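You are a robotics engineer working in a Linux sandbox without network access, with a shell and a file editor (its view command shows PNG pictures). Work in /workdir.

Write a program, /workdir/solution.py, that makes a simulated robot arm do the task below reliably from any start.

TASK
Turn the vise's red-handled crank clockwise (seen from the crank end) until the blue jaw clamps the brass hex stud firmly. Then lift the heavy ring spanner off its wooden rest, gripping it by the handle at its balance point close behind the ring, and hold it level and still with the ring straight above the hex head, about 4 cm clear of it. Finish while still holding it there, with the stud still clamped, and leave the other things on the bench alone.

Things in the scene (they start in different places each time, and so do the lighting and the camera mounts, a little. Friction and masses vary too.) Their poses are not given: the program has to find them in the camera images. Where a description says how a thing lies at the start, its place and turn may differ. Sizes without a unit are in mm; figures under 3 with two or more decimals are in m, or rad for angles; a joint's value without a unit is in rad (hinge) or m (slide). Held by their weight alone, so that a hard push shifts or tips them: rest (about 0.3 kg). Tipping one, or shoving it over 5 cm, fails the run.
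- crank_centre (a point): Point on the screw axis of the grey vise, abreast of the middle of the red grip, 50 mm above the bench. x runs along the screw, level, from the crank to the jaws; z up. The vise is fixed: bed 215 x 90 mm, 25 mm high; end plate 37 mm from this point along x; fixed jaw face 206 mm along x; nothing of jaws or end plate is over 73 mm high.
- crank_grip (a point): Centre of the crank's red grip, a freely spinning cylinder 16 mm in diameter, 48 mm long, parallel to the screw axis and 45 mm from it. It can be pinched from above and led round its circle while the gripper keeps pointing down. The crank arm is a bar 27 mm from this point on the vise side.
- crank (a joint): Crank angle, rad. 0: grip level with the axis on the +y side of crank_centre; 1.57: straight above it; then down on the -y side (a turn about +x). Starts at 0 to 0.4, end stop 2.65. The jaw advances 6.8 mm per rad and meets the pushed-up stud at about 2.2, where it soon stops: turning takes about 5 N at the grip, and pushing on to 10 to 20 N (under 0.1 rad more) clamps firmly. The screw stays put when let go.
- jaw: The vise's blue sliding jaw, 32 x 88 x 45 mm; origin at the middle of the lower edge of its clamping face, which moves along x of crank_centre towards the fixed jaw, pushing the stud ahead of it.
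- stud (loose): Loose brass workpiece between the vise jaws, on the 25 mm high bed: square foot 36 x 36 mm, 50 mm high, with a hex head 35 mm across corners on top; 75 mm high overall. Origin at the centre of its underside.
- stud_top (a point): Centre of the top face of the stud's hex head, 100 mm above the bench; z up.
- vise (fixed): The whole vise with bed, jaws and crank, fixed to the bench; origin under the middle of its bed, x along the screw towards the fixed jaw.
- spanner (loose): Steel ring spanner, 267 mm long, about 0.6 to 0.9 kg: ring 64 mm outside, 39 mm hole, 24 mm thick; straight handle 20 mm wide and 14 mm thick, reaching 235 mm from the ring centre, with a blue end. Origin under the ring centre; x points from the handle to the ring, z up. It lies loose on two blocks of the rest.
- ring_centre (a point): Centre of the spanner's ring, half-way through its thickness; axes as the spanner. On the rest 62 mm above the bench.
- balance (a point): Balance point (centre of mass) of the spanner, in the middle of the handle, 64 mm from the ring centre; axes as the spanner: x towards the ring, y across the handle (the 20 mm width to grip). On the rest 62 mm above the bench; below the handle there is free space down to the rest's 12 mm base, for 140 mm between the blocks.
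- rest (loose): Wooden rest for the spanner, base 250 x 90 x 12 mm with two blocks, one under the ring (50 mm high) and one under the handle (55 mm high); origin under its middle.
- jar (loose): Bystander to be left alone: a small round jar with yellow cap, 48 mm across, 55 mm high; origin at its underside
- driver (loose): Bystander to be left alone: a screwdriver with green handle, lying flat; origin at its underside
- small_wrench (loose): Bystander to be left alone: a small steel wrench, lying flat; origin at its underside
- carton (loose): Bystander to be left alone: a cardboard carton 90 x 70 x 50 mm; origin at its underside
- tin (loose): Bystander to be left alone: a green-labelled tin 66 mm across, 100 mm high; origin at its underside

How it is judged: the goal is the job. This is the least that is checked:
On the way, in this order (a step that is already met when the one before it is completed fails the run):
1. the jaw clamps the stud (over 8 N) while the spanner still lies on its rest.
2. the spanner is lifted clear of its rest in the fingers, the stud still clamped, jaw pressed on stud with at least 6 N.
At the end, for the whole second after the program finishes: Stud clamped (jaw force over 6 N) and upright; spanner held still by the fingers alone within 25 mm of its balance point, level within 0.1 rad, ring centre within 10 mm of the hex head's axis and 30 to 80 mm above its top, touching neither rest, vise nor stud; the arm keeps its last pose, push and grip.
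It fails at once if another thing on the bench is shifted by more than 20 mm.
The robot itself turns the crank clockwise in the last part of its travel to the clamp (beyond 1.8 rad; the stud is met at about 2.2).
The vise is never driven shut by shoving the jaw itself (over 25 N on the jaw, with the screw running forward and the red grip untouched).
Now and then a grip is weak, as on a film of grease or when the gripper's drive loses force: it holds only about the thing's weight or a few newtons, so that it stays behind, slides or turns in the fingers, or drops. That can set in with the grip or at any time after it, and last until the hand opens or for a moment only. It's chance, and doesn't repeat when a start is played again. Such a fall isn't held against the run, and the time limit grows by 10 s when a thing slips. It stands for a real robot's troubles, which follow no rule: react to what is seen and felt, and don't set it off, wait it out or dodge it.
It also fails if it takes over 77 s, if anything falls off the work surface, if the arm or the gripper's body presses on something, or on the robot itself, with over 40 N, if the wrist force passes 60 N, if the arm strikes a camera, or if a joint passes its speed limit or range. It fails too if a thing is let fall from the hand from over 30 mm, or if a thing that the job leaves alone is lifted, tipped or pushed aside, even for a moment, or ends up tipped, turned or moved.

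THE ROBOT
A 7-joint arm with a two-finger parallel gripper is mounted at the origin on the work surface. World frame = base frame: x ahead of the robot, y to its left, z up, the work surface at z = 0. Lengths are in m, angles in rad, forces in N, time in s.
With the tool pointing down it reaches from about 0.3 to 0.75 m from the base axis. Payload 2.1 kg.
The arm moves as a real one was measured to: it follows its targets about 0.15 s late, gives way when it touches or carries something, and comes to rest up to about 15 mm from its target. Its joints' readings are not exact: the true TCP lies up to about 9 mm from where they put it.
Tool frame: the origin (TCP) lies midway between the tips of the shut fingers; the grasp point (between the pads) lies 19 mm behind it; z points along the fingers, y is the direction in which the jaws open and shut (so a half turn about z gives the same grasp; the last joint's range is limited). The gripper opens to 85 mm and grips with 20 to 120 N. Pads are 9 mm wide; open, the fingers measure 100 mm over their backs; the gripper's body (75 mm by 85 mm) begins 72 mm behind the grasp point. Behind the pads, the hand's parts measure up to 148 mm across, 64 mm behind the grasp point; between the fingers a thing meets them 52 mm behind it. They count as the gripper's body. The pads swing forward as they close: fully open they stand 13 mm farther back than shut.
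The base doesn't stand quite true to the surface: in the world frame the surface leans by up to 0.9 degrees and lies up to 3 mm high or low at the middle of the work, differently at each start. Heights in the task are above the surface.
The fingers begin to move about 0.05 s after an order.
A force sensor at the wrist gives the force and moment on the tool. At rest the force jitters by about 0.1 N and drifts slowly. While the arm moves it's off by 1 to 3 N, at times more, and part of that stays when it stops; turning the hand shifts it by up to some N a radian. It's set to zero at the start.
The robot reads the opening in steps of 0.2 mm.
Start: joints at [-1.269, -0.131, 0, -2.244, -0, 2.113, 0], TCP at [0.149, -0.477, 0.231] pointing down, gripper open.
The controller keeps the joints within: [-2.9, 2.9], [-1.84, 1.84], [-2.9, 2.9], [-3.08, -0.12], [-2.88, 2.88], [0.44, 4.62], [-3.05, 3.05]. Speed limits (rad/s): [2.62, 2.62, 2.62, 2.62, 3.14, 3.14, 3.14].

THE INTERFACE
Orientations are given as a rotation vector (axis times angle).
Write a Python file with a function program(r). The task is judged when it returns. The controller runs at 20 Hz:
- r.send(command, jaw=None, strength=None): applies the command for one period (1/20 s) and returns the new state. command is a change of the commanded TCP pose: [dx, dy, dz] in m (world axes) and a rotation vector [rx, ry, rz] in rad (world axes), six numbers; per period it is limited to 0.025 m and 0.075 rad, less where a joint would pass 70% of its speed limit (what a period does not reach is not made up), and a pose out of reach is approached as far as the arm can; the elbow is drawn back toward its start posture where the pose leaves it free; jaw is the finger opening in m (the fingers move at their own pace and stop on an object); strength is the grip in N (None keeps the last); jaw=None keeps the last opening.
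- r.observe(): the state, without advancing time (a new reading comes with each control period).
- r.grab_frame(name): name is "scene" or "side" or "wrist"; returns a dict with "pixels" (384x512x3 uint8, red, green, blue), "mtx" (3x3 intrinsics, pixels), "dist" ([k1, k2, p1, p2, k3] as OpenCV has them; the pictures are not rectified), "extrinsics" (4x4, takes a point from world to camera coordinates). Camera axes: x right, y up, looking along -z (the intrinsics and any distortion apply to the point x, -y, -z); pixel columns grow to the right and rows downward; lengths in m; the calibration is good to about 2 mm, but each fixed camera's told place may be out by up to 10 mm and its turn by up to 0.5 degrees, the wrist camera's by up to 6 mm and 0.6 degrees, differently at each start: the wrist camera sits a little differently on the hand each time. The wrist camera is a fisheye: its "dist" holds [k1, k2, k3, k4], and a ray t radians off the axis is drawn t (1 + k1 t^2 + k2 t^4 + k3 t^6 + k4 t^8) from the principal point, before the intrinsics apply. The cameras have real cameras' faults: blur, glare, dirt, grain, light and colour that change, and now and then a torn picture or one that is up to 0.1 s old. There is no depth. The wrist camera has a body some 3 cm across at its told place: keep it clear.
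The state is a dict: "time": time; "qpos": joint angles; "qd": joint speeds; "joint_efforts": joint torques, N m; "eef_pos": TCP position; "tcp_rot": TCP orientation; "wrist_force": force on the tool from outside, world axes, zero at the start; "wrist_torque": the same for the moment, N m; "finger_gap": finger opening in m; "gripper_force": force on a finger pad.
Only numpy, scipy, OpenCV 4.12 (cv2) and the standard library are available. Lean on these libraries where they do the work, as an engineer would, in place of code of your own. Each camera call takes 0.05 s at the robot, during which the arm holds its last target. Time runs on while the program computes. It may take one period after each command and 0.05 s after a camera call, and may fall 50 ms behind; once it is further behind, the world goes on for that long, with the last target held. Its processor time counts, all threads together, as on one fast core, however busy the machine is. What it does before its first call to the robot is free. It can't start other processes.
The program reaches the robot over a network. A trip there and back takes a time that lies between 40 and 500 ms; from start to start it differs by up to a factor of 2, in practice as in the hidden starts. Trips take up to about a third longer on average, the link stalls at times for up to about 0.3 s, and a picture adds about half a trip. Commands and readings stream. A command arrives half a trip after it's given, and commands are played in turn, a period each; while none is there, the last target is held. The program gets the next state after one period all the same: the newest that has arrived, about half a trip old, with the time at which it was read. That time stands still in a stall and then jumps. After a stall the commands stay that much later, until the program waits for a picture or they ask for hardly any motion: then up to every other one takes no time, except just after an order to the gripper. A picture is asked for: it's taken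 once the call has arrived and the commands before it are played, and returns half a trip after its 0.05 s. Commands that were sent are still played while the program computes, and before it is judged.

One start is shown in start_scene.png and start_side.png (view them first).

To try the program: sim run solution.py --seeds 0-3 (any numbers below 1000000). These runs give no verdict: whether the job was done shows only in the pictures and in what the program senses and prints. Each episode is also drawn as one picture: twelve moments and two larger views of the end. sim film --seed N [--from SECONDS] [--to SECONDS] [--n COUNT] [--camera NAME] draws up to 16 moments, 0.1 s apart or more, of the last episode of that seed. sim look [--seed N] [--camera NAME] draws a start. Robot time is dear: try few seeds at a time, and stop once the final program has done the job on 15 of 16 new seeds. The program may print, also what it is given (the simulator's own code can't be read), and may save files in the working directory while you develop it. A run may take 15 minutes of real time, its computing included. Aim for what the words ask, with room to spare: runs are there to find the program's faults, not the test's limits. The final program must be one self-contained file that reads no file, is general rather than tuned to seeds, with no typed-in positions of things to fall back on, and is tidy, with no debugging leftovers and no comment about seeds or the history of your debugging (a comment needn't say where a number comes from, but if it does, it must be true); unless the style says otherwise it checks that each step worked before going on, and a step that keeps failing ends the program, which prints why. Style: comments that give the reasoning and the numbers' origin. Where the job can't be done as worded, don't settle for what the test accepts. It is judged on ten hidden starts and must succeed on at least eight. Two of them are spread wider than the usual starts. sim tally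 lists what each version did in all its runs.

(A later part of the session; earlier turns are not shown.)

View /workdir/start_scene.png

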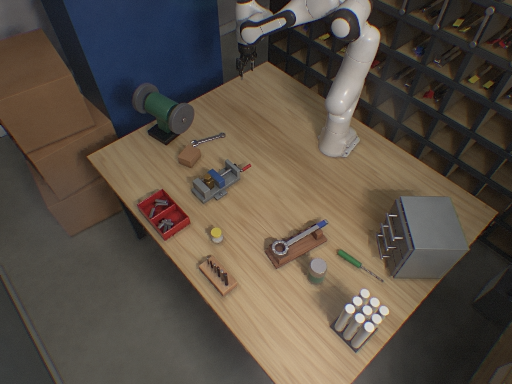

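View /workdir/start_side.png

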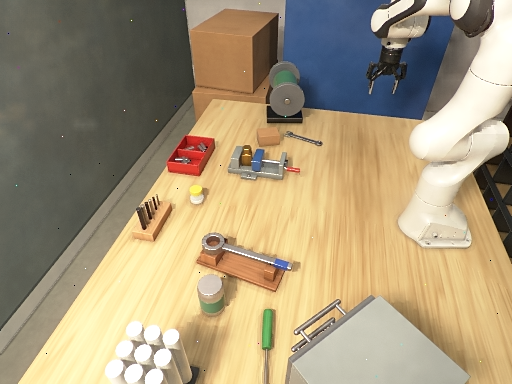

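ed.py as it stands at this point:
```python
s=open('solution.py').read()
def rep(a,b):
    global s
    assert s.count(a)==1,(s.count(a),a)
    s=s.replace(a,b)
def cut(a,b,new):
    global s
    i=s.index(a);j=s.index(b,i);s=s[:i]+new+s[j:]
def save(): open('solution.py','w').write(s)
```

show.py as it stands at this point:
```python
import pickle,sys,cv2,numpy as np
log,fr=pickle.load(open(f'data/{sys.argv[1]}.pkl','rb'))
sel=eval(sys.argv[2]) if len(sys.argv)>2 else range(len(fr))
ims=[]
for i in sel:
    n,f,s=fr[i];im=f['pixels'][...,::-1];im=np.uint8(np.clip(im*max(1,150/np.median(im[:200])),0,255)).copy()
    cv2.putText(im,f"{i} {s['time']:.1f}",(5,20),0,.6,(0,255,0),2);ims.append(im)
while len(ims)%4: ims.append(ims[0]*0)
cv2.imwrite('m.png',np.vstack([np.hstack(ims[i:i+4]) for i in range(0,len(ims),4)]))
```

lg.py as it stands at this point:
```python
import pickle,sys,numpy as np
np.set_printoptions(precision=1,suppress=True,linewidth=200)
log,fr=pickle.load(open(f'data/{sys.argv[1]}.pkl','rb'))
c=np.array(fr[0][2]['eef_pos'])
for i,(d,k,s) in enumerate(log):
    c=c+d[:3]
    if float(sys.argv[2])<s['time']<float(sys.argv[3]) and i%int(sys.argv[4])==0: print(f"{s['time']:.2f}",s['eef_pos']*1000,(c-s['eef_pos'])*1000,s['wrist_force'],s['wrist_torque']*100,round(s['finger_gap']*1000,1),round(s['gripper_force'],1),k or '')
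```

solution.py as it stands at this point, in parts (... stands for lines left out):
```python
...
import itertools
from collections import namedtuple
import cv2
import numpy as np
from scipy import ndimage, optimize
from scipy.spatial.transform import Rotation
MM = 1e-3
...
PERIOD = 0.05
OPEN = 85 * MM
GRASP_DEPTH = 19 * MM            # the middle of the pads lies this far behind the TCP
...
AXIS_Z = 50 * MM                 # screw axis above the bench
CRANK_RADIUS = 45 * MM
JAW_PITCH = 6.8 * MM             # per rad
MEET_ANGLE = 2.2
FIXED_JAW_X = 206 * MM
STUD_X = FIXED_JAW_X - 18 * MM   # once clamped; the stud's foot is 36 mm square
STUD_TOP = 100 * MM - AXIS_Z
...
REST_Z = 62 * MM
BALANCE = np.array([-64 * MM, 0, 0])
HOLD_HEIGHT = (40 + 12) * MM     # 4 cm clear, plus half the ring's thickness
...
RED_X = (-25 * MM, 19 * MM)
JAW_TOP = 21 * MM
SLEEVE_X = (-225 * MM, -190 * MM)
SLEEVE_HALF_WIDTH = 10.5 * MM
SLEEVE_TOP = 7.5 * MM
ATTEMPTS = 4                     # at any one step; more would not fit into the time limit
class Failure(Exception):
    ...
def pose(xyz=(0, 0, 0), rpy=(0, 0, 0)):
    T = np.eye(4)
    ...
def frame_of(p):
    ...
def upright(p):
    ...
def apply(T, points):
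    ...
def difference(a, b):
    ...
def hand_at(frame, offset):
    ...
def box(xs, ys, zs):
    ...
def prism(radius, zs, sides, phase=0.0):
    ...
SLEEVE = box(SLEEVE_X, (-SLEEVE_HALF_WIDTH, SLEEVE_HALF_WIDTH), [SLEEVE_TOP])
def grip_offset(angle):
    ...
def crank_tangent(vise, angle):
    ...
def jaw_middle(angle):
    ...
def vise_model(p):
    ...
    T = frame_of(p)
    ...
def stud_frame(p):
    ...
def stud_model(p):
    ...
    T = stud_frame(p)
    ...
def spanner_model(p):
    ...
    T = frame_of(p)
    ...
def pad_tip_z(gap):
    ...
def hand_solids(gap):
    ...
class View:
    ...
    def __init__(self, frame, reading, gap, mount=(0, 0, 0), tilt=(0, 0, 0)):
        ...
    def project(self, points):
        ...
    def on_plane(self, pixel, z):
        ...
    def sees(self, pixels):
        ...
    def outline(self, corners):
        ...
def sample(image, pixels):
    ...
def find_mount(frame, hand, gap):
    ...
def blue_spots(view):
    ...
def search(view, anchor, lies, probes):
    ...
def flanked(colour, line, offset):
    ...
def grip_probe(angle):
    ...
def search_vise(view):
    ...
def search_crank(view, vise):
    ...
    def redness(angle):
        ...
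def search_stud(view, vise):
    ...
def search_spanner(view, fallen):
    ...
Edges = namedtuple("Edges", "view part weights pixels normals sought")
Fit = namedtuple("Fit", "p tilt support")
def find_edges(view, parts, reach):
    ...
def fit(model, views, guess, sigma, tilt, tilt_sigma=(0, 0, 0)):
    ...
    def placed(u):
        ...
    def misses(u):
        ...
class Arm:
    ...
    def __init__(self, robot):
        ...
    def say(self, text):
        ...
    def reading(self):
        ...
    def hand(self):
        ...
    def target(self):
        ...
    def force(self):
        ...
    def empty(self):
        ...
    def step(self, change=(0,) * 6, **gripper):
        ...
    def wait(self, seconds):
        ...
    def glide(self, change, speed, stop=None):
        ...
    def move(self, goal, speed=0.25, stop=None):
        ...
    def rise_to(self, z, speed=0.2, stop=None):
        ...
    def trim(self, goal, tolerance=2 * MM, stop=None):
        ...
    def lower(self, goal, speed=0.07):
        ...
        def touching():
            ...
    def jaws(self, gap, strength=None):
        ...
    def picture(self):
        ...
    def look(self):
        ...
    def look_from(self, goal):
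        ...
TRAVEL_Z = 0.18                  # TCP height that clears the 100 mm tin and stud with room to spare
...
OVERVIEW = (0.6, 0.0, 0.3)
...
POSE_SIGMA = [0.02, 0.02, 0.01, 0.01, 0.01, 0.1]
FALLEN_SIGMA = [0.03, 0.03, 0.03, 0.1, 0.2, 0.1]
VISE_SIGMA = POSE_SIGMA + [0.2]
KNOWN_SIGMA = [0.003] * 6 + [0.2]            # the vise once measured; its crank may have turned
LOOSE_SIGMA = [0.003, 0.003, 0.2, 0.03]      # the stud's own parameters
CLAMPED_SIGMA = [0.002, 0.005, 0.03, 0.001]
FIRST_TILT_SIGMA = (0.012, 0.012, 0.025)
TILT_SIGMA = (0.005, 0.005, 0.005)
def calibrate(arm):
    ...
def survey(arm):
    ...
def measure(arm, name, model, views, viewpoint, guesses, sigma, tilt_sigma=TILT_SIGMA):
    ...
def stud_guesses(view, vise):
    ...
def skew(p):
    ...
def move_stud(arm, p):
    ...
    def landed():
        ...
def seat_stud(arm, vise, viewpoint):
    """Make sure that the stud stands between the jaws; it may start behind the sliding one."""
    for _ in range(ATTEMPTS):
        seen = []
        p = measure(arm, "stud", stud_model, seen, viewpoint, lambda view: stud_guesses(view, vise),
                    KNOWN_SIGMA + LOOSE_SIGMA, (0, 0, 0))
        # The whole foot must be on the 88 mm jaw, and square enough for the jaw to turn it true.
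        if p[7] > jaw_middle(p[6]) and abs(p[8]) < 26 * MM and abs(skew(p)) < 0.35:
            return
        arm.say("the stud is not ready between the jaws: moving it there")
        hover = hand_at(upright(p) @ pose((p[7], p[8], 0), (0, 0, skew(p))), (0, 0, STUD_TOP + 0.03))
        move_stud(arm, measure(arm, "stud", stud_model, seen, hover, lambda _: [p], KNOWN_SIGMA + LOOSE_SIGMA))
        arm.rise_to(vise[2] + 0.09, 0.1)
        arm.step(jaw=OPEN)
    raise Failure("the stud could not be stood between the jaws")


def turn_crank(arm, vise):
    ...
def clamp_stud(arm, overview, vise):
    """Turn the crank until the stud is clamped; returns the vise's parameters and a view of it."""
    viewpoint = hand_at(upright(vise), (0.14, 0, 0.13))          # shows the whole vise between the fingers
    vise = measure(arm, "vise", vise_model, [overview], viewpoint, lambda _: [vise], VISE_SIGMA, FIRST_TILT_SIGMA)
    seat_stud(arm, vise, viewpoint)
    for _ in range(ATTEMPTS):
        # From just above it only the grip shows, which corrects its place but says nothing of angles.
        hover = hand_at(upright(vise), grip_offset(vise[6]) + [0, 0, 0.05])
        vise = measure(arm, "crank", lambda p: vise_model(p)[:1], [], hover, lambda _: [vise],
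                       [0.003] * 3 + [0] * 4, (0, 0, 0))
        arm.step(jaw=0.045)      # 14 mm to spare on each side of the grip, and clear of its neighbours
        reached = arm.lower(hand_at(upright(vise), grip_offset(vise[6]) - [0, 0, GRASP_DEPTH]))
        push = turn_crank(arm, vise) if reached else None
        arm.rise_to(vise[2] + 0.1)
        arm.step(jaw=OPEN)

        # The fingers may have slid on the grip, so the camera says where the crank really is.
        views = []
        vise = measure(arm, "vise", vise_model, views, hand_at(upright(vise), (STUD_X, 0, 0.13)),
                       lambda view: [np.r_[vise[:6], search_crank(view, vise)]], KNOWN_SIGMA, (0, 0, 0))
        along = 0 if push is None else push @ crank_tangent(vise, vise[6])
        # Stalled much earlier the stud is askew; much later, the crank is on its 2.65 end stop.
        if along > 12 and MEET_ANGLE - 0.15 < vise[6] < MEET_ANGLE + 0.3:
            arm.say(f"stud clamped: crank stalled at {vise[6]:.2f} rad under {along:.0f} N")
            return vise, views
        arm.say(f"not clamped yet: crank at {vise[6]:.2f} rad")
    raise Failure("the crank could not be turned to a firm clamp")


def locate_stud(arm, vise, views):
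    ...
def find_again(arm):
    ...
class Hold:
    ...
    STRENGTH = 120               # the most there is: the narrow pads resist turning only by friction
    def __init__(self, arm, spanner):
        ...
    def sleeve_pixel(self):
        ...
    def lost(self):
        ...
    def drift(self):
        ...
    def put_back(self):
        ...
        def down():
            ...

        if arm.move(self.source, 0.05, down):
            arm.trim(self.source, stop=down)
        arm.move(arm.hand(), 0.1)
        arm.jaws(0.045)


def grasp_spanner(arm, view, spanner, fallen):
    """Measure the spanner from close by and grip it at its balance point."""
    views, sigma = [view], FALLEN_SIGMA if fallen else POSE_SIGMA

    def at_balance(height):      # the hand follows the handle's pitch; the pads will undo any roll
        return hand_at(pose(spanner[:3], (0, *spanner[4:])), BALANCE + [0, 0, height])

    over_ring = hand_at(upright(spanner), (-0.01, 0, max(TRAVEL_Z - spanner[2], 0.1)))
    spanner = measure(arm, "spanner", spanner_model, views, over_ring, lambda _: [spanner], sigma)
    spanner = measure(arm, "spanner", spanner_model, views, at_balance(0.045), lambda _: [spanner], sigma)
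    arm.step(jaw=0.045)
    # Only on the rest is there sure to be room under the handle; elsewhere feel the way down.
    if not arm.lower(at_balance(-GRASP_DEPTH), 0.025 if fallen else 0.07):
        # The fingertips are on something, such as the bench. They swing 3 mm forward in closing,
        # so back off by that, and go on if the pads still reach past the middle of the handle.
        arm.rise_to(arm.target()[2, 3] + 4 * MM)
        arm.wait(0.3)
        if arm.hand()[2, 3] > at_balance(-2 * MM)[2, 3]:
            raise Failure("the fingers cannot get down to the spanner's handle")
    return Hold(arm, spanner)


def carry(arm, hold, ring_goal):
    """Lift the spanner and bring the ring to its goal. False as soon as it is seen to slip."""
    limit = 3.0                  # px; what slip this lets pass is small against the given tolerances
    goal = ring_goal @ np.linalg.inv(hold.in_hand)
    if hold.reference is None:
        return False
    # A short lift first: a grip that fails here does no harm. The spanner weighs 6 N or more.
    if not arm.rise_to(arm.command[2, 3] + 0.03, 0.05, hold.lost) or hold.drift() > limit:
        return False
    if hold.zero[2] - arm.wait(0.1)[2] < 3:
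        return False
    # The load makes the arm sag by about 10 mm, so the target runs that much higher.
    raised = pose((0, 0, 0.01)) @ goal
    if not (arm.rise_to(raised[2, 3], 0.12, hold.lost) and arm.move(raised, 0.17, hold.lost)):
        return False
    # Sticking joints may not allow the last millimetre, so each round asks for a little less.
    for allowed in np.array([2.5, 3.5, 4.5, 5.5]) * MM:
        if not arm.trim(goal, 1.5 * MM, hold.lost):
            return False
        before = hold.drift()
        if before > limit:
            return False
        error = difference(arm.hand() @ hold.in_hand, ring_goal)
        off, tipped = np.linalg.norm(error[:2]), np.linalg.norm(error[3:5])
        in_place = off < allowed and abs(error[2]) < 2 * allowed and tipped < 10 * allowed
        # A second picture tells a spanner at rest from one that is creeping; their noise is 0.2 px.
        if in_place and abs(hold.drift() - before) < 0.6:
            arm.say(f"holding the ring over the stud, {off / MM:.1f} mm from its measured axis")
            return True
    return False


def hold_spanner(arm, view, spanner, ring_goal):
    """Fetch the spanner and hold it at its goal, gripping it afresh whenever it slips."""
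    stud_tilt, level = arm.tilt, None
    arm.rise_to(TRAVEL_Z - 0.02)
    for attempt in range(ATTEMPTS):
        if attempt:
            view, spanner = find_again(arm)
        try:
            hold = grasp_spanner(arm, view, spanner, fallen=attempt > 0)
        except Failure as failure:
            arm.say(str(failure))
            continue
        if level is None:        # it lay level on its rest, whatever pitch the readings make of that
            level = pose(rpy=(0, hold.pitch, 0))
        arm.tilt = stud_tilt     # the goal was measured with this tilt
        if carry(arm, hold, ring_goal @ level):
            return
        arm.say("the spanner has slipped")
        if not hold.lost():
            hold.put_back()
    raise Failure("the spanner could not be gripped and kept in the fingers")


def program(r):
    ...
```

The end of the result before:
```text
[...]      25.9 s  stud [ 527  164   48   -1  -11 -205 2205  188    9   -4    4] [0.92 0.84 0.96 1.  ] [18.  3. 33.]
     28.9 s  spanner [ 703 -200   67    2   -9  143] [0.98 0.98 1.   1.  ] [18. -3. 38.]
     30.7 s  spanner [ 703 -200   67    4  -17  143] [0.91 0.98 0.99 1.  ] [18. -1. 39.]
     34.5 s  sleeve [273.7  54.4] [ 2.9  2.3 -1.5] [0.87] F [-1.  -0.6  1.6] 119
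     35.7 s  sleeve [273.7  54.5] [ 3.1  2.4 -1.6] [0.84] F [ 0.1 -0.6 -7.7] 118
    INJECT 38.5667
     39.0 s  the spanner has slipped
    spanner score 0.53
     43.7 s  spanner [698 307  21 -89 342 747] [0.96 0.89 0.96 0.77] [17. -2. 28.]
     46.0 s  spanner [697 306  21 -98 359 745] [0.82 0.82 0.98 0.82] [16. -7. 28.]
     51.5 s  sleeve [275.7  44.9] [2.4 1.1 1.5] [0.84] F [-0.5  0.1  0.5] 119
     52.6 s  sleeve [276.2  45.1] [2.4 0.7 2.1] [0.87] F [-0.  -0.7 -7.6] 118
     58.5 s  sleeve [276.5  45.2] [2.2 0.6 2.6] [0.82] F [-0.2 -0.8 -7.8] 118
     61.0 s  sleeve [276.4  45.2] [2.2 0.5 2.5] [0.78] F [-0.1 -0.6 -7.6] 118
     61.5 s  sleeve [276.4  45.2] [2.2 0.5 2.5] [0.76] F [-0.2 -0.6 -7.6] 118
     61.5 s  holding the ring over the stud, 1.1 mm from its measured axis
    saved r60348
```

```bash
cd /workdir; python3 - <<'E'
import pickle,numpy as np
np.set_printoptions(precision=2,suppress=True)
log,fr=pickle.load(open('data/r60348.pkl','rb'))
for d,k,s in log:
    if np.abs(s['qd']).max()>1.25: print(round(s['time'],2),s['qd'],s['qpos'],s['eef_pos'],d*20)
E
sim film --seed 46 --from 38 --to 54 --n 12 --camera side
```

```text
23.27 [-0.13  0.8  -0.02  1.29  0.   -0.53 -0.2 ] [ 0.23  0.31 -0.02 -1.85 -0.01  2.22  0.43] [0.63 0.13 0.17] [ 0.16 -0.01  0.03 -0.01  0.02  0.04]
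23.32 [-0.12  0.81 -0.01  1.3   0.   -0.54 -0.19] [ 0.22  0.35 -0.02 -1.78 -0.01  2.19  0.42] [0.65 0.13 0.17] [ 0.12 -0.01  0.02 -0.01  0.01  0.03]
23.37 [-0.11  0.81 -0.    1.29 -0.   -0.55 -0.17] [ 0.21  0.39 -0.02 -1.72 -0.01  2.16  0.41] [0.66 0.13 0.17] [ 0.07 -0.01  0.01 -0.    0.01  0.02]
44.74 [ 0.09  0.98 -0.14  1.31  0.   -0.45 -0.06] [ 0.42  1.1   0.03 -0.85 -0.1   1.55 -0.31] [0.62 0.26 0.03] [0. 0. 0. 0. 0. 0.]
44.79 [ 0.08  0.79 -0.17  1.71  0.   -0.24 -0.06] [ 0.43  1.14  0.02 -0.78 -0.1   1.53 -0.31] [0.63 0.26 0.03] [0. 0. 0. 0. 0. 0.]
44.84 [ 0.07  0.44 -0.16  1.78  0.   -0.29 -0.08] [ 0.43  1.17  0.01 -0.68 -0.1   1.52 -0.32] [0.65 0.27 0.04] [0. 0. 0. 0. 0. 0.]
54.42 [-0.08 -0.89 -0.16 -1.25  0.19  0.87  0.82] [ 0.41  0.77 -0.1  -1.06 -0.04  1.75 -0.06] [0.7  0.22 0.19] [ 0.   -0.12 -0.    0.17 -0.47 -1.02]
54.48 [-0.07 -0.83 -0.17 -1.36  0.17  0.88  0.83] [ 0.4   0.72 -0.11 -1.12 -0.03  1.79 -0.02] [0.7  0.21 0.19] [ 0.   -0.11 -0.    0.16 -0.44 -0.95]
54.52 [-0.06 -0.75 -0.17 -1.48  0.15  0.89  0.84] [ 0.4   0.68 -0.12 -1.19 -0.02  1.84  0.02] [0.7  0.21 0.19] [ 0.   -0.1  -0.    0.15 -0.4  -0.88]
54.58 [-0.05 -0.65 -0.17 -1.59  0.13  0.89  0.83] [ 0.4   0.65 -0.13 -1.27 -0.02  1.88  0.06] [0.7  0.2  0.18] [ 0.   -0.09 -0.    0.13 -0.36 -0.79]
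54.62 [-0.04 -0.54 -0.16 -1.65  0.1   0.9   0.82] [ 0.4   0.62 -0.13 -1.35 -0.01  1.93  0.1 ] [0.69 0.19 0.17] [ 0.   -0.08 -0.    0.12 -0.32 -0.69]
54.64 [-0.04 -0.5  -0.16 -1.63  0.09  0.93  0.81] [ 0.4   0.61 -0.14 -1.38 -0.01  1.94  0.12] [0.68 0.18 0.16] [ 0.   -0.07 -0.    0.1  -0.26 -0.58]
54.64 [-0.04 -0.5  -0.16 -1.63  0.09  0.93  0.81] [ 0.4   0.61 -0.14 -1.38 -0.01  1.94  0.12] [0.68 0.18 0.16] [ 0.   -0.05 -0.    0.08 -0.21 -0.46]
54.64 [-0.04 -0.5  -0.16 -1.63  0.09  0.93  0.81] [ 0.4   0.61 -0.14 -1.38 -0.01  1.94  0.12] [0.68 0.18 0.16] [ 0.   -0.04 -0.    0.06 -0.15 -0.33]
54.64 [-0.04 -0.5  -0.16 -1.63  0.09  0.93  0.81] [ 0.4   0.61 -0.14 -1.38 -0.01  1.94  0.12] [0.68 0.18 0.16] [ 0.   -0.02 -0.    0.03 -0.09 -0.2 ]
picture: /workdir/pics/part_0_46.png
```

View /workdir/pics/part_0_46.png

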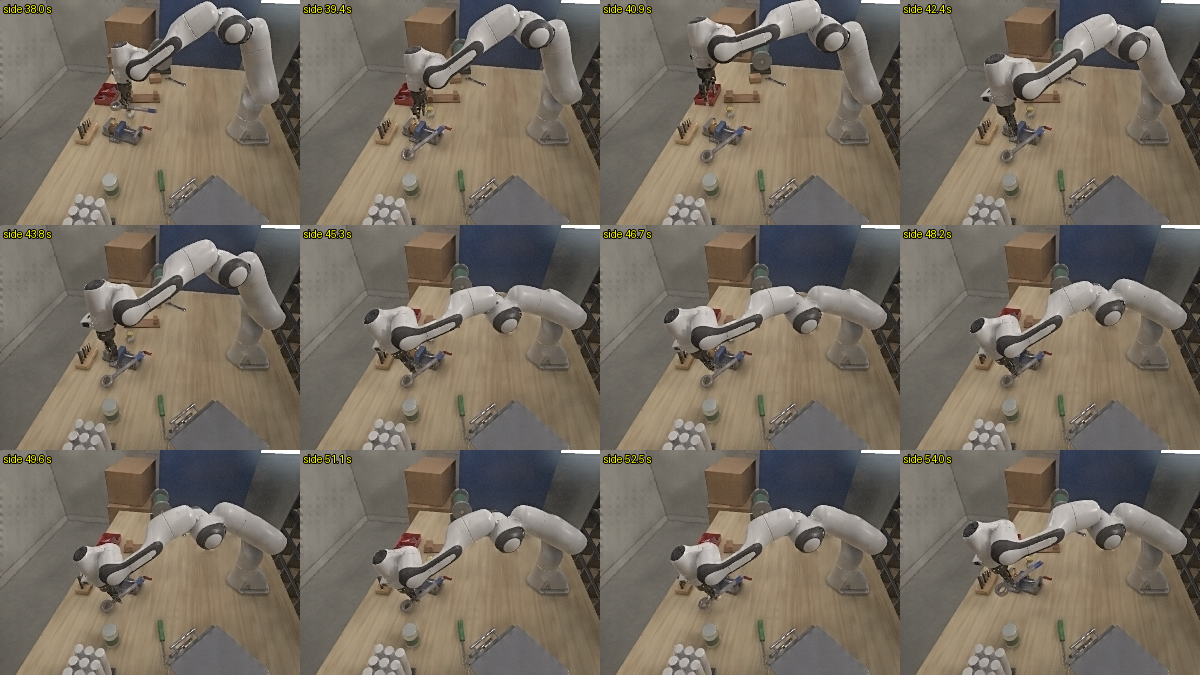

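```bash
cd /workdir; python3 - <<'E'
from ed import *
cut("    def at_balance(height):","    over_ring",'''    def at_balance(height):
        # The hand tilts with a raised ring, but not with a lowered one: that would stretch the arm
        # too far. Roll is left to the pads, which undo it in closing.
        balance = apply(frame_of(spanner), BALANCE)
        return hand_at(pose(balance, (0, min(spanner[4], 0), spanner[5])), (0, 0, height))

''')
rep('''    if not (arm.rise_to(raised[2, 3], 0.12, hold.lost) and arm.move(raised, 0.17, hold.lost)):
''','''    up_and_level = difference(arm.target(), raised) * [0, 0, 1, 1, 1, 0]
    if not (arm.glide(up_and_level, 0.12, hold.lost) and arm.move(raised, 0.17, hold.lost)):
''')
save()
E
python3 - <<'E'
import sys; sys.path.insert(0,'/workdir')
from solution import *
# in-hand reconstruction check
for pit in(.35,-.2):
    hand=hand_at(pose((0,0,0),(0,0,.3)),(0,0,0));sp=pose((0,0,0),(0,pit,.3));seen=np.linalg.inv(hand)@sp
    p=np.arctan2(seen[2,0],seen[0,0]);print(np.abs(pose(seen[:3,3],(np.pi,-p,0))-seen).max())
E
cat > fake.py <<'E'

_d = Hold.drift; _n = [0]
def _drift(self):
    _n[0] += 1
    return 9.0 if _n[0] == 2 else _d(self)
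Hold.drift = _drift
E
cat solution.py fake.py rec.py > dev.py;  sim run dev.py --seeds 47-47 | grep -v "drawn\|printed\|vise score\|stud score\|^1 run"
run(){ (cat solution.py; echo "PLAN=$2"; cat inj.py rec.py) > dev$1.py; sim run dev$1.py --seeds $1-$1 | grep -v "drawn\|printed\|vise score\|stud score\|^1 run"; }
run 46 "[(120,95,3,.0200)]"; run 50 "[(120,58,3,.025)]"
```

```text
2.375046585142261e-16
2.42488219665193e-16
seed 47: ran (65.33 s, 2.12 s of it while the program computed)
  peaks (forces smoothed over 0.04 s; joint_speed as a share of its limit): {'wrist_N': 17.0, 'joint_speed': 0.54}
    spanner score 0.89
      7.1 s  vise [ 417  244   44   -1    0 -568  286] [0.98 0.92] [-0. -3. 34.]
      8.8 s  stud [ 416  244   45   -1   -1 -568  235  182    7    6   21] [1. 1. 1. 1.] [-0. -3. 34.]
     11.6 s  crank [ 418  244   45   -1    0 -568  286] [0.97] [-0. -3. 34.]
     25.4 s  vise [ 415  244   44   -1    0 -568 2251] [1.   0.95] [-0. -3. 34.]
     25.4 s  stud clamped: crank stalled at 2.25 rad under 17 N
     26.8 s  stud [ 416  244   45   -3   -6 -563 2237  189    6    1    4] [0.93 0.98 0.98 1.  ] [ 2. -3. 37.]
     30.4 s  spanner [614 -67  62   1  -9 225] [1.   0.99 1.   1.  ] [ 4. -9. 38.]
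     32.8 s  spanner [613 -67  63   0 -19 226] [0.9 1.  1.  1. ] [ 3. -9. 38.]
     36.2 s  sleeve [273.4  56.6] [ 2.6  1.8 -2.9] [0.93] F [-1.5  0.8  2.8] 119
     37.3 s  sleeve [273.5  56.8] [ 2.9  1.8 -2.9] [0.86] F [ 0.4  0.7 -9.2] 118
     40.4 s  the spanner has slipped
    spanner score 0.88
     49.5 s  spanner [608 -69  64  31 -39 213] [0.98 0.98 1.   1.  ] [ 6. -8. 36.]
     51.0 s  spanner [608 -69  65 -10 -37 213] [0.88 0.98 1.   1.  ] [ 9. -8. 36.]
     56.2 s  sleeve [273.8  56.5] [ 2.8  1.4 -3.3] [0.8] F [-0.9  1.2  2.4] 119
     57.3 s  sleeve [273.9  56.7] [ 3.1  1.4 -3.1] [0.77] F [ 0.9  0.6 -9.2] 118
     62.0 s  sleeve [273.8  57.6] [ 3.   1.2 -1.4] [0.75] F [ 0.5  0.3 -8.9] 118
     63.5 s  sleeve [273.8  57.6] [ 3.   1.2 -1.4] [0.75] F [ 0.6  0.3 -9. ] 118
     63.5 s  holding the ring over the stud, 2.3 mm from its measured axis
    saved r00566
seed 46: ran (62.16 s, 3.32 s of it while the program computed)
  peaks (forces smoothed over 0.04 s; joint_speed as a share of its limit): {'wrist_N': 25.61, 'joint_speed': 0.5}
    spanner score 0.81
      7.1 s  vise [ 529  164   42   -1    1 -205   78] [1. 1.] [13.  3. 24.]
      8.7 s  stud [ 529  164   44   -2    0 -205   46  187   10   42   45] [0.97 1.   1.   1.  ] [13.  3. 24.]
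     10.7 s  crank [ 532  166   43   -1    1 -205   78] [0.92] [13.  3. 24.]
     24.3 s  vise [ 526  163   46   -1    0 -205 2243] [1.   0.96] [13.  3. 24.]
     24.3 s  stud clamped: crank stalled at 2.24 rad under 16 N
     25.8 s  stud [ 528  164   47   -1  -10 -203 2196  188    9   -9    4] [0.92 0.8  0.96 1.  ] [18.  4. 32.]
     28.8 s  spanner [ 703 -200   67    2   -9  142] [0.98 0.98 1.   1.  ] [17. -2. 38.]
     30.5 s  spanner [ 704 -200   68    3  -17  141] [0.88 0.97 0.99 1.  ] [17.  0. 40.]
     34.1 s  sleeve [274.2  54.1] [ 2.7  1.8 -0.5] [0.77] F [-0.9 -0.4  1.5] 119
     35.3 s  sleeve [274.3  54.1] [ 2.9  1.8 -0.8] [0.76] F [-0.2 -0.7 -7.3] 118
    INJECT 38.1
     38.5 s  the spanner has slipped
    spanner score 0.63
     42.2 s  spanner [739 227  12   4 -45   5] [1.   0.98 1.   0.98] [20.  1. 30.]
     43.7 s  spanner [739 229  12  25 -26  10] [0.97 0.97 1.   1.  ] [24. -1. 29.]
     46.8 s  the fingers cannot get down to the spanner's handle
    spanner score 0.66
     50.9 s  spanner [738 227  13 -29 -55   5] [1.   0.95 1.   0.96] [20. -2. 28.]
     52.4 s  spanner [738 228  13   0 -50   7] [0.97 0.94 0.99 0.97] [23. -4. 29.]
     53.6 s  the fingers cannot get down to the spanner's handle
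    spanner score 0.66
     57.6 s  spanner [738 228  13 -12 -53   6] [1.   0.97 1.   1.  ] [21. -4. 28.]
     59.2 s  spanner [738 228  13   5 -50   7] [0.98 0.94 0.99 1.  ] [23. -5. 29.]
     60.2 s  the fingers cannot get down to the spanner's handle
     60.2 s  giving up: the spanner could not be gripped and kept in the fingers
    saved r60348
seed 50: ran (58.13 s, 3.18 s of it while the program computed)
  peaks (forces smoothed over 0.04 s; joint_speed as a share of its limit): {'wrist_N': 26.34, 'joint_speed': 0.47}
    spanner score 0.84
      7.1 s  vise [513 130  45  -1   2 427 385] [0.95 0.91] [16. -2. 13.]
      8.8 s  stud [ 513  130   45   -1    1  429  416  183   13 1568   15] [0.97 0.91 0.95 1.  ] [16. -2. 13.]
     10.7 s  crank [518 133  46  -1   2 427 385] [0.87] [16. -2. 13.]
     23.7 s  vise [ 512  129   49   -1    1  428 2297] [1.   0.98] [16. -2. 13.]
     23.7 s  stud clamped: crank stalled at 2.30 rad under 17 N
     25.3 s  stud [ 512  130   50    0  -10  430 2268  189   12    5    4] [0.92 0.85 0.98 1.  ] [19. -2. 20.]
     28.0 s  spanner [658 -87  61   0  -5  44] [0.9  0.98 0.97 1.  ] [20. -8. 23.]
     30.4 s  spanner [658 -87  62   1  -8  41] [0.85 0.99 0.98 0.97] [20. -8. 26.]
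     33.7 s  sleeve [278.2  58.3] [ 2.2  1.5 -1.1] [0.82] F [-1.  -0.4  2.5] 119
     34.8 s  sleeve [278.3  58.2] [ 2.8  1.7 -2.3] [0.76] F [ 0.2 -0.7 -7.9] 118
    INJECT 35.9167
     36.4 s  the spanner has slipped
    spanner score 0.72
     40.0 s  spanner [630  97  13  60 -37 462] [1.   0.99 0.81 0.98] [21. -7. 18.]
     41.6 s  spanner [630  99  14  76 -31 464] [0.97 0.99 0.85 0.96] [28. -8. 19.]
     42.8 s  the fingers cannot get down to the spanner's handle
    spanner score 0.71
     46.7 s  spanner [630  98  16  84 -67 462] [0.92 0.96 0.89 0.92] [21. -7. 18.]
     48.2 s  spanner [630  99  13  93 -33 460] [0.98 0.94 0.87 0.9 ] [24. -9. 22.]
     49.5 s  the fingers cannot get down to the spanner's handle
    spanner score 0.72
     53.5 s  spanner [630  97  14  65 -46 458] [1.   0.96 0.89 0.98] [19. -9. 21.]
     55.0 s  spanner [630  98  13  34 -32 456] [1.   0.98 0.86 0.94] [ 22. -10.  26.]
     56.3 s  the fingers cannot get down to the spanner's handle
     56.3 s  giving up: the spanner could not be gripped and kept in the fingers
    saved r43553
```

```bash
cd /workdir; python3 show.py r60348 "[10,11,12,15]"; cp m.png p.png; python3 show.py r43553 "[10,11,12,15]"; python3 -c "
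import cv2,numpy as np;cv2.imwrite('m.png',np.vstack([cv2.imread('p.png'),cv2.imread('m.png')]))"; python3 lg.py r60348 43.7 46.9 3 | cut -c1-110;echo; python3 lg.py r43553 41.6 42.9 2 | cut -c1-110; echo;  python3 lg.py r00566 42.5 46 3 | cut -c1-110
```

View /workdir/m.png

```text
43.99 [669.4 230.2  53.4] [ 3.8 -3.2  0.9] [-0.1  0.1  0.1] [ 8.1 10.7  0.1] 84.5 0.0 
44.14 [670.2 228.6  53.4] [ 3.1 -1.6  0.3] [ 0.  -0.4  0.1] [ 4.5  5.6 -1.2] 62.9 0.0 
44.29 [670.4 228.2  53.5] [ 3.  -1.2 -1.3] [-0.1 -0.4  0. ] [2.3 7.9 1.4] 45.2 0.0 
44.44 [670.1 228.3  53.3] [ 3.3 -1.3 -3.7] [ 0.1 -0.3  0.4] [ 6.7  6.5 -0.3] 44.9 0.0 
44.59 [669.5 228.   52.1] [ 4.1 -0.9 -6.1] [ 0.3 -0.3  0.2] [ 6.   5.5 -0.3] 44.9 0.0 
44.74 [669.1 227.7  49.4] [ 4.6 -0.5 -7.7] [-0.1 -0.8 -0.1] [ 4.3  6.6 -0.7] 44.9 0.0 
44.89 [668.9 227.6  45.1] [ 4.9 -0.3 -8.4] [ 0.   0.2 -0. ] [ 4.9  6.7 -0.5] 44.9 0.0 
45.04 [668.6 227.5  40.2] [ 5.4 -0.1 -8.9] [ 0.2 -0.2  0.3] [5.2 5.6 0. ] 44.9 0.0 
45.19 [668.3 227.3  35. ] [ 5.9  0.2 -9.5] [-0.4 -0.8  0.1] [ 3.1  6.9 -2.3] 44.9 0.0 
45.34 [667.9 227.1  29.4] [ 6.4  0.4 -9.7] [ 0.2 -0.3 -0.3] [ 7.4  8.3 -0.1] 44.9 0.0 
45.37 [667.9 227.1  28.4] [  6.7   0.6 -14.5] [-0.1  0.2  0.1] [ 3.9  6.  -1.2] 44.9 0.0 
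45.63 [667.3 226.8  19.2] [  7.4   0.9 -10.7] [ 0.1 -0.8 -0.4] [ 5.   6.2 -1.6] 44.9 0.0 
45.79 [667.3 226.8  18.4] [  7.6   1.  -14.9] [ 0.2 -0.2  0.1] [ 4.6  5.6 -1.5] 44.9 0.0 
45.94 [666.7 226.5  14.3] [  8.4   1.3 -15.1] [-0.4 -0.6  0.1] [ 6.7  6.9 -0.8] 44.9 0.0 
46.09 [666.3 226.4   8.2] [  8.9   1.6 -12.5] [-5.6 -1.1 15.6] [-87.3 152.2 -22.9] 44.9 8.4 
46.24 [666.4 226.4   8.3] [ 4.3  0.8 -6.4] [-6.6 -2.2  9.8] [-78.2 186.9 -26.1] 44.9 5.9 
46.39 [666.4 226.3   8.1] [-0.1  0.1  0.1] [-6.9 -2.2 12.5] [-88.2 191.7 -27.3] 44.9 6.8 
46.54 [666.3 226.3   8.1] [-0.1  0.   4.1] [-6.7 -2.3 12.6] [-87.1 190.3 -27.1] 44.9 6.8 
46.69 [666.4 226.3   8.4] [-0.2  0.   3.7] [-5.4 -1.9  7. ] [-57.1 163.2 -21.8] 44.9 4.8 
46.84 [666.5 226.4   8.7] [-0.2  0.   3.5] [-4.6 -1.5  3.4] [-35.4 144.1 -18.4] 44.9 3.6 

41.81 [579.1  70.2  74.7] [ -7.5  -2.2 -18.8] [ 0.9 -0.4 19.8] [95.6 22.1 -2.5] 84.9 7.7 {'jaw': 0.045}
41.91 [579.2  70.3  74.8] [ -7.5  -2.3 -18.9] [-0.4  0.4 22.2] [139.8  67.    4.7] 82.6 8.3 
42.01 [573.2  69.2  68.5] [ -1.2  -1.1 -11.8] [1.7 0.1 0.6] [-2.4 11.  -2.1] 67.9 0.0 
42.11 [566.5  67.8  57.1] [7.7 1.  5.7] [-0.6 -0.2 -1.7] [-3.  15.2 -2.5] 52.9 0.0 
42.20 [566.3  67.7  53.1] [10.5  2.1 17.3] [ 0.7 -0.2 -0.9] [-0.7  9.  -0.7] 45.2 0.0 
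42.30 [569.1  68.1  55.4] [ 8.9  2.1 18.3] [ 0.7 -0.9 -1.1] [-4.9 11.3  1.5] 44.9 0.0 
42.41 [576.2  69.2  63. ] [ 1.8  0.9 13.8] [1.1 0.1 0.2] [-3.7  6.7  1.2] 44.9 0.0 
42.50 [580.6  70.   69.2] [-2.6  0.2  8.6] [1.2 0.4 0.5] [ 0.2  7.  -1.5] 44.9 0.0 
42.60 [582.2  70.3  72.8] [-4.2 -0.1  5. ] [ 1.1 -0.3  0.2] [-2.   8.9 -0.3] 44.9 0.0 
42.71 [582.8  70.2  74.2] [-4.8 -0.1  3.6] [ 0.7 -0.5 -0.2] [-3.4 11.2 -1.5] 44.9 0.0 
42.81 [582.9  70.   74.2] [-4.9  0.1  3.5] [ 0.7 -0.3  0.1] [-1.5 10.5 -1.1] 44.9 0.0 {'jaw': 0.085}

42.63 [542.4 -74.4 158.4] [ 9.2 -6.8 10.8] [ 0.3  0.3 -9.2] [-9.7  3.7  2.4] 15.7 117.9 
42.78 [543.1 -82.7 159.7] [8.6 1.5 8.4] [ 0.6 -0.  -8.5] [-8.9  5.6  0.9] 15.7 117.9 
42.94 [543.4 -83.8 159. ] [8.3 2.6 5.8] [ 0.6  0.4 -8.6] [ 4.7 -0.   1.7] 15.7 117.9 
43.09 [542.8 -82.9 157. ] [8.8 1.8 2.4] [ 0.4  0.9 -8.8] [6.7 1.  1.1] 15.7 117.9 
43.24 [541.8 -82.3 153.4] [ 9.9  1.2 -1.2] [ 0.7  0.8 -9.1] [ 7.  -3.   3.1] 15.7 117.9 
43.38 [541.  -82.3 148.2] [10.6  1.1 -4.7] [ 0.5  0.9 -8.5] [ 6.1 -2.   3. ] 15.7 117.8 
43.53 [542.1 -82.6 140.7] [ 9.6  1.5 -7.3] [ 0.6  1.1 -8.3] [ 3.8 -2.2  2.1] 15.7 117.8 
43.68 [543.2 -82.8 131.2] [ 8.4  1.7 -8.9] [ 0.1 -0.  -9.1] [ 4.2 -7.5  1.9] 15.7 117.8 
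43.84 [543.4 -82.8 119.6] [ 8.3  1.6 -8.9] [ 1.3  0.4 -8.7] [ 6.5 -8.1  3.7] 15.7 117.8 
43.98 [543.1 -82.7 108.7] [ 8.5  1.6 -9.8] [ 0.7  0.2 -8.8] [ 6.4 -4.9  2.3] 15.7 117.8 
44.13 [543.  -82.7  97.2] [ 8.7  1.6 -9.7] [ 0.1  0.3 -8.5] [ 5.5 -5.3  0.9] 15.7 117.8 
44.29 [542.9 -82.7  84.9] [ 8.7  1.5 -8.2] [ 0.4  1.  -9. ] [ 6.3 -4.7  2.4] 15.7 117.8 
44.43 [542.9 -82.6  74.2] [ 8.7  1.5 -7.3] [ 1.   0.3 -8.9] [ 5.9 -4.2  1.4] 15.7 117.8 
44.58 [543.  -82.6  63.8] [ 8.6  1.5 -5.1] [ 0.2  1.1 -9.1] [ 6.6 -3.6  2.1] 15.7 117.8 
44.73 [543.2 -82.6  54.6] [ 8.4  1.5 -2.5] [ 0.4  0.8 -8.9] [ 3.6 -7.9  2.4] 15.7 117.8 
44.88 [543.5 -82.7  47.1] [8.1 1.5 0.3] [-0.   1.3 -7.6] [10.9 -1.4  1.6] 15.7 118.0 
45.04 [545.2 -82.8  44.5] [5.4 1.4 0.8] [-0.3  0.8 -4.4] [19.1 -6.2  4.9] 15.7 118.4 
45.19 [545.6 -82.8  44.4] [-1.1  0.  -0. ] [-1.3  0.8 -1.3] [21.3 25.2  7. ] 15.7 118.9 
45.33 [545.5 -82.8  44.3] [-1.   0.   0.1] [ 0.5  1.  -2.7] [ 25.9 -26.8   4.7] 16.4 99.4 
45.48 [544.9 -82.7  43.4] [-0.4 -0.   1. ] [0.8 1.  0.1] [6.6 1.3 2. ] 37.9 0.0 
45.64 [544.9 -82.7  43.4] [-0.4 -0.   1. ] [ 0.7  0.5 -0.1] [ 6.7 -0.4  1.8] 44.9 0.0 
45.78 [544.9 -82.7  43.4] [-0.4 -0.   2.2] [ 0.5  0.7 -0.3] [ 7.7 -0.1  1.4] 44.9 0.0 
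45.93 [544.9 -82.7  43.4] [-0.4 -0.1 18.7] [ 0.3  0.8 -0.2] [8.2 1.7 2.3] 59.7 0.0
```

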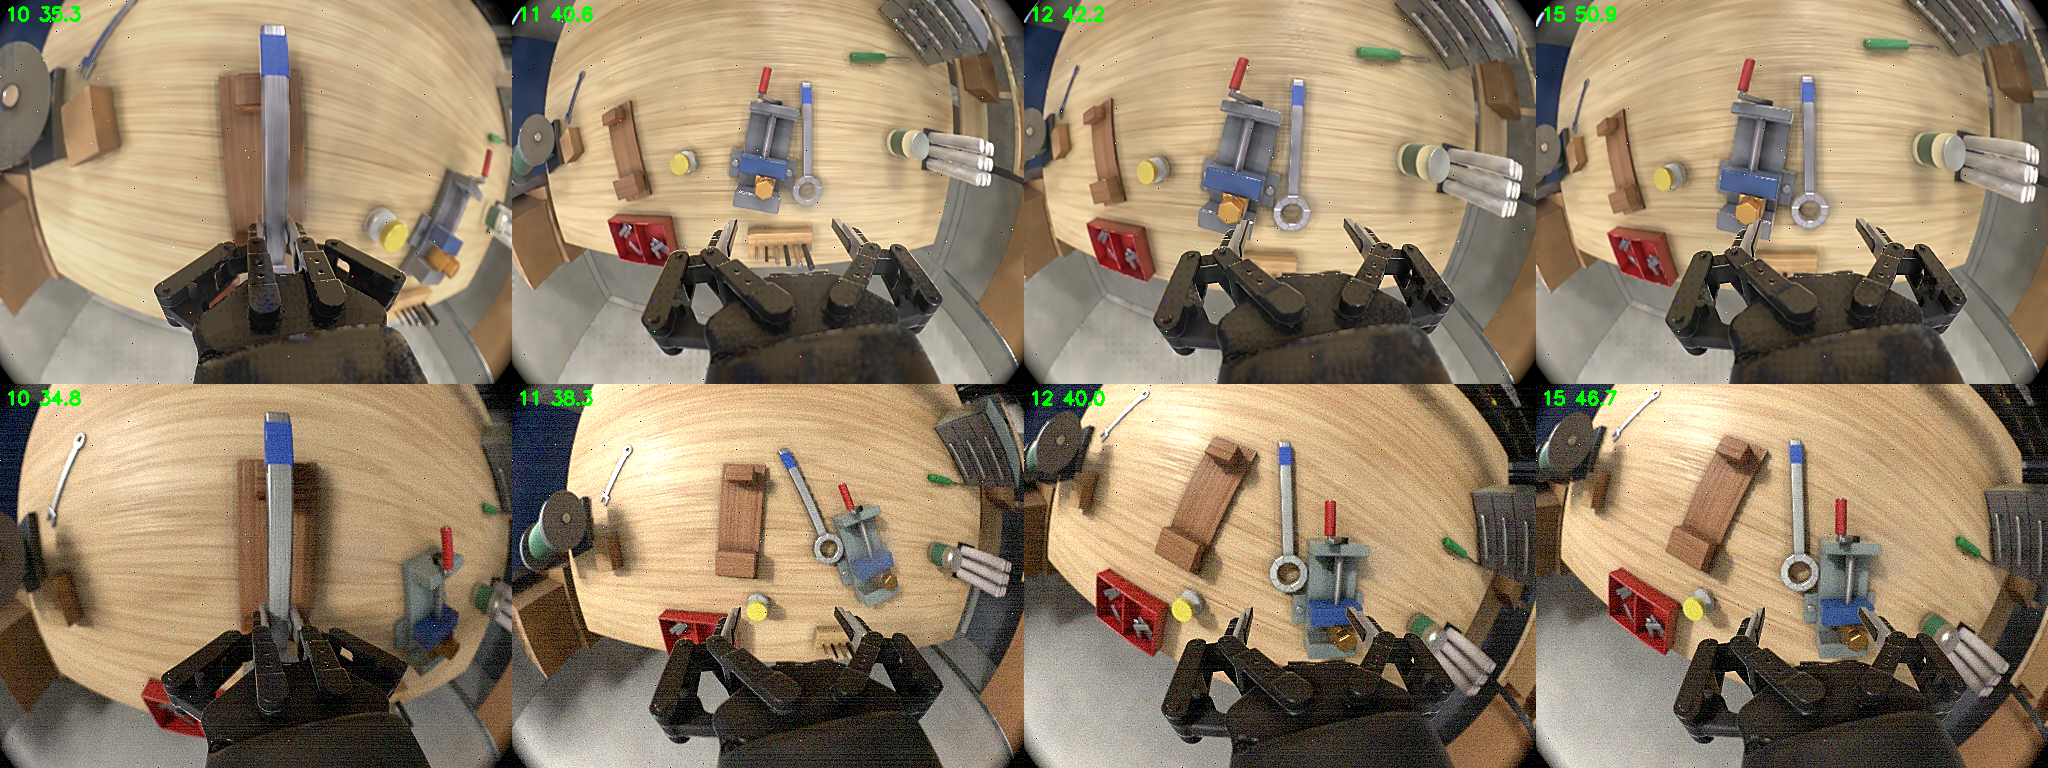

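```bash
cd /workdir; python3 - <<'E'
from ed import *
cut("def grasp_spanner(","def carry(",'''def on_handle(spanner, point, height=0.0):
    """Hand pose with the TCP `height` above a point of the spanner, jaws across its handle.

    The hand tilts with a raised ring, but not with a lowered one: that would stretch the arm
    too far. Roll is left to the pads, which undo it in closing.
    """
    return hand_at(pose(apply(frame_of(spanner), point), (0, min(spanner[4], 0), spanner[5])), (0, 0, height))


def over_handle(spanner, point):
    """Just above a point of the spanner, with the fingertips higher than the 100 mm tin and stud."""
    return on_handle(spanner, point, max(0.045, 0.11 - apply(frame_of(spanner), point)[2]))


def measure_spanner(arm, view, spanner, sigma):
    """Refine a rough pose from above the ring and above the balance point, where the hand stays."""
    views = [view]
    over_ring = hand_at(upright(spanner), (-0.01, 0, max(TRAVEL_Z - spanner[2], 0.1)))
    rough = measure(arm, "spanner", spanner_model, views, over_ring, lambda _: [spanner], sigma)
    return measure(arm, "spanner", spanner_model, views, over_handle(rough, BALANCE), lambda _: [rough], sigma)


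def straddle(arm, spanner, point, fallen):
    """Lower the fingers round the handle at `point`; False if something is in their way.

    Only on the rest is there sure to be room. Elsewhere the fingers open less, leaving 7 mm on
    each side, and feel their way down.
    """
    arm.step(jaw=0.034 if fallen else 0.042)
    arm.wait(0.2)
    if arm.lower(on_handle(spanner, point, -GRASP_DEPTH), 0.035 if fallen else 0.07):
        return True
    # The fingertips are on something, such as the bench. They swing forward in closing, so back
    # off a little; it will do if they still reach the middle of the handle.
    deep_enough = arm.hand()[2, 3] < on_handle(spanner, point, -2 * MM)[2, 3]
    arm.rise_to(arm.target()[2, 3] + 4 * MM)
    arm.wait(0.3)
    return deep_enough


def pull_clear(arm, spanner, obstacle):
    """Drag a spanner that lies against the vise 50 mm sideways by its tail, to make room."""
    tail = SLEEVE.mean(0) * [1, 1, 0]
    arm.move(over_handle(spanner, BALANCE), 0.1)
    arm.move(over_handle(spanner, tail))
    arm.trim(over_handle(spanner, tail))
    if not straddle(arm, spanner, tail, fallen=True):
        return
    zero = arm.wait(0.1)
    arm.jaws(0, Hold.STRENGTH)
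    across = upright(spanner)[:3, 1]
    away = across * np.sign(across @ (spanner[:3] - obstacle))
    # Sliding takes less than the spanner's 9 N of weight; much more means that it has met something.
    arm.glide(np.r_[0.06 * away + [0, 0, 4 * MM], 0, 0, 0], 0.04, lambda: abs((arm.force() - zero) @ away) > 12)
    arm.wait(0.2)
    arm.move(arm.hand(), 0.1)
    arm.jaws(0.034)


''')
rep("50 mm sideways","about 50 mm sideways")
cut("        try:\n            hold = grasp_spanner","        if level is None",'''        try:
            spanner = measure_spanner(arm, view, spanner, FALLEN_SIGMA if attempt else POSE_SIGMA)
        except Failure as failure:
            arm.say(str(failure))
            continue
        if not straddle(arm, spanner, BALANCE, fallen=attempt > 0):
            arm.say("the fingers cannot get down to the balance point")
            if spanner[2] < REST_Z / 2:
                pull_clear(arm, spanner, ring_goal[:3, 3])
            continue
        hold = Hold(arm, spanner)
''')
rep('''    arm.step(jaw=OPEN)
    arm.rise_to(TRAVEL_Z)
''','''    arm.rise_to(TRAVEL_Z, 0.15)
    arm.step(jaw=OPEN)           # only now: wide open, the fingers might meet the spanner's neighbours
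''')
save()
E
run(){ (cat solution.py; echo "PLAN=$2"; cat inj.py rec.py) > dev$1.py; sim run dev$1.py --seeds $1-$1 | grep -v "drawn\|printed\|score\|^1 run\| vise \[\|stud \[\|crank \["; }
run 46 "[(120,95,3,.0200)]"; run 50 "[(120,58,3,.025)]"
```

```text
seed 46: ran (58.85 s, 3.73 s of it while the program computed)
  peaks (forces smoothed over 0.04 s; joint_speed as a share of its limit): {'wrist_N': 17.09, 'joint_speed': 0.5}
     24.2 s  stud clamped: crank stalled at 2.24 rad under 16 N
     28.6 s  spanner [ 703 -200   67    3   -9  142] [0.98 0.98 1.   1.  ] [17. -3. 39.]
     30.3 s  spanner [ 704 -200   68    3  -17  142] [0.91 0.97 0.99 1.  ] [17. -0. 40.]
     34.0 s  sleeve [274.3  54.1] [ 2.9  1.8 -0.7] [0.76] F [-0.8 -0.4  1.1] 119
     35.2 s  sleeve [274.3  54.1] [ 3.1  1.8 -1.1] [0.8] F [-0.1 -0.6 -7.2] 118
    INJECT 38.0667
     38.5 s  the spanner has slipped
     41.9 s  spanner [ 707  144  123  350 -301 -152] [0.83 0.44 0.36 0.21] [17.  1. 33.]
     42.9 s  spanner [ 706  143  127  368 -320 -157] [0.83 0.39 0.37 0.23] [17.  2. 33.]
     43.9 s  spanner [ 707  144  128  386 -325 -155] [0.83 0.44 0.4  0.23] [17.  2. 33.]
     44.9 s  spanner [ 703  139  138   91 -374 -172] [0.81 0.33 0.4  0.19] [18.  2. 33.]
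     44.9 s  the spanner cannot be made out in the pictures
     47.8 s  spanner [ 691  153   69 -374 -240  -83] [0.34 0.51 0.22 0.21] [17.  4. 32.]
     48.8 s  spanner [ 697  154   51 -348 -157  -72] [0.35 0.54 0.16 0.27] [16.  3. 32.]
     49.7 s  spanner [ 699  152   52 -431 -144  -78] [0.38 0.53 0.15 0.19] [16.  3. 32.]
     50.7 s  spanner [ 696  153   59 -386 -189  -82] [0.31 0.57 0.14 0.21] [17.  3. 32.]
     50.7 s  the spanner cannot be made out in the pictures
     53.7 s  spanner [ 708  153   68  555 -113 -111] [0.64 0.65 0.1  0.21] [20.  2. 34.]
     54.9 s  spanner [ 709  152   63  537  -94 -115] [0.69 0.56 0.1  0.23] [19.  3. 33.]
     55.8 s  spanner [ 709  152   63  497  -96 -115] [0.75 0.59 0.08 0.23] [18.  3. 33.]
     56.8 s  spanner [ 709  151   58  424  -77 -117] [0.86 0.52 0.14 0.21] [17.  3. 33.]
     56.8 s  the spanner cannot be made out in the pictures
     56.8 s  giving up: the spanner could not be gripped and kept in the fingers
    saved r60348
seed 50: ran (56.52 s, 2.03 s of it while the program computed)
  peaks (forces smoothed over 0.04 s; joint_speed as a share of its limit): {'wrist_N': 17.93, 'joint_speed': 0.47}
     23.6 s  stud clamped: crank stalled at 2.31 rad under 17 N
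     28.0 s  spanner [658 -87  61   0  -4  43] [0.9  0.98 0.97 1.  ] [20. -8. 24.]
     30.4 s  spanner [658 -86  62   2  -8  41] [0.85 0.97 1.   1.  ] [20. -8. 27.]
     34.0 s  sleeve [278.4  58.5] [ 2.2  1.4 -1.3] [0.78] F [-0.9 -0.9  2.9] 119
     35.2 s  sleeve [278.6  58.7] [ 2.7  1.3 -1.8] [0.76] F [ 0.1 -0.6 -8.1] 118
    INJECT 36.2583
     36.7 s  the spanner has slipped
     40.2 s  spanner [658  35  14  54 -40 181] [1.   0.99 1.   1.  ] [22. -5. 21.]
     41.7 s  spanner [657  36  14  48 -43 178] [0.98 0.99 0.99 0.99] [26. -6. 24.]
     47.1 s  sleeve [277.7  67.2] [ 2.8  1.4 -5.6] [0.95] F [ 0.1 -0.4  0.8] 121
     48.4 s  sleeve [277.9  67.2] [ 2.9  1.3 -5.6] [0.91] F [ 0.2 -0.7 -8. ] 120
     52.9 s  sleeve [277.6  67.9] [ 2.6  1.1 -3. ] [0.75] F [ 0.4 -0.7 -7.9] 120
     54.2 s  sleeve [277.6  68. ] [ 2.5  1.  -2.6] [0.75] F [ 0.6 -0.5 -7.7] 120
     54.7 s  sleeve [277.6  67.8] [ 2.5  1.1 -3. ] [0.75] F [ 0.4 -0.6 -7.9] 120
     54.7 s  holding the ring over the stud, 1.7 mm from its measured axis
    saved r43553
```

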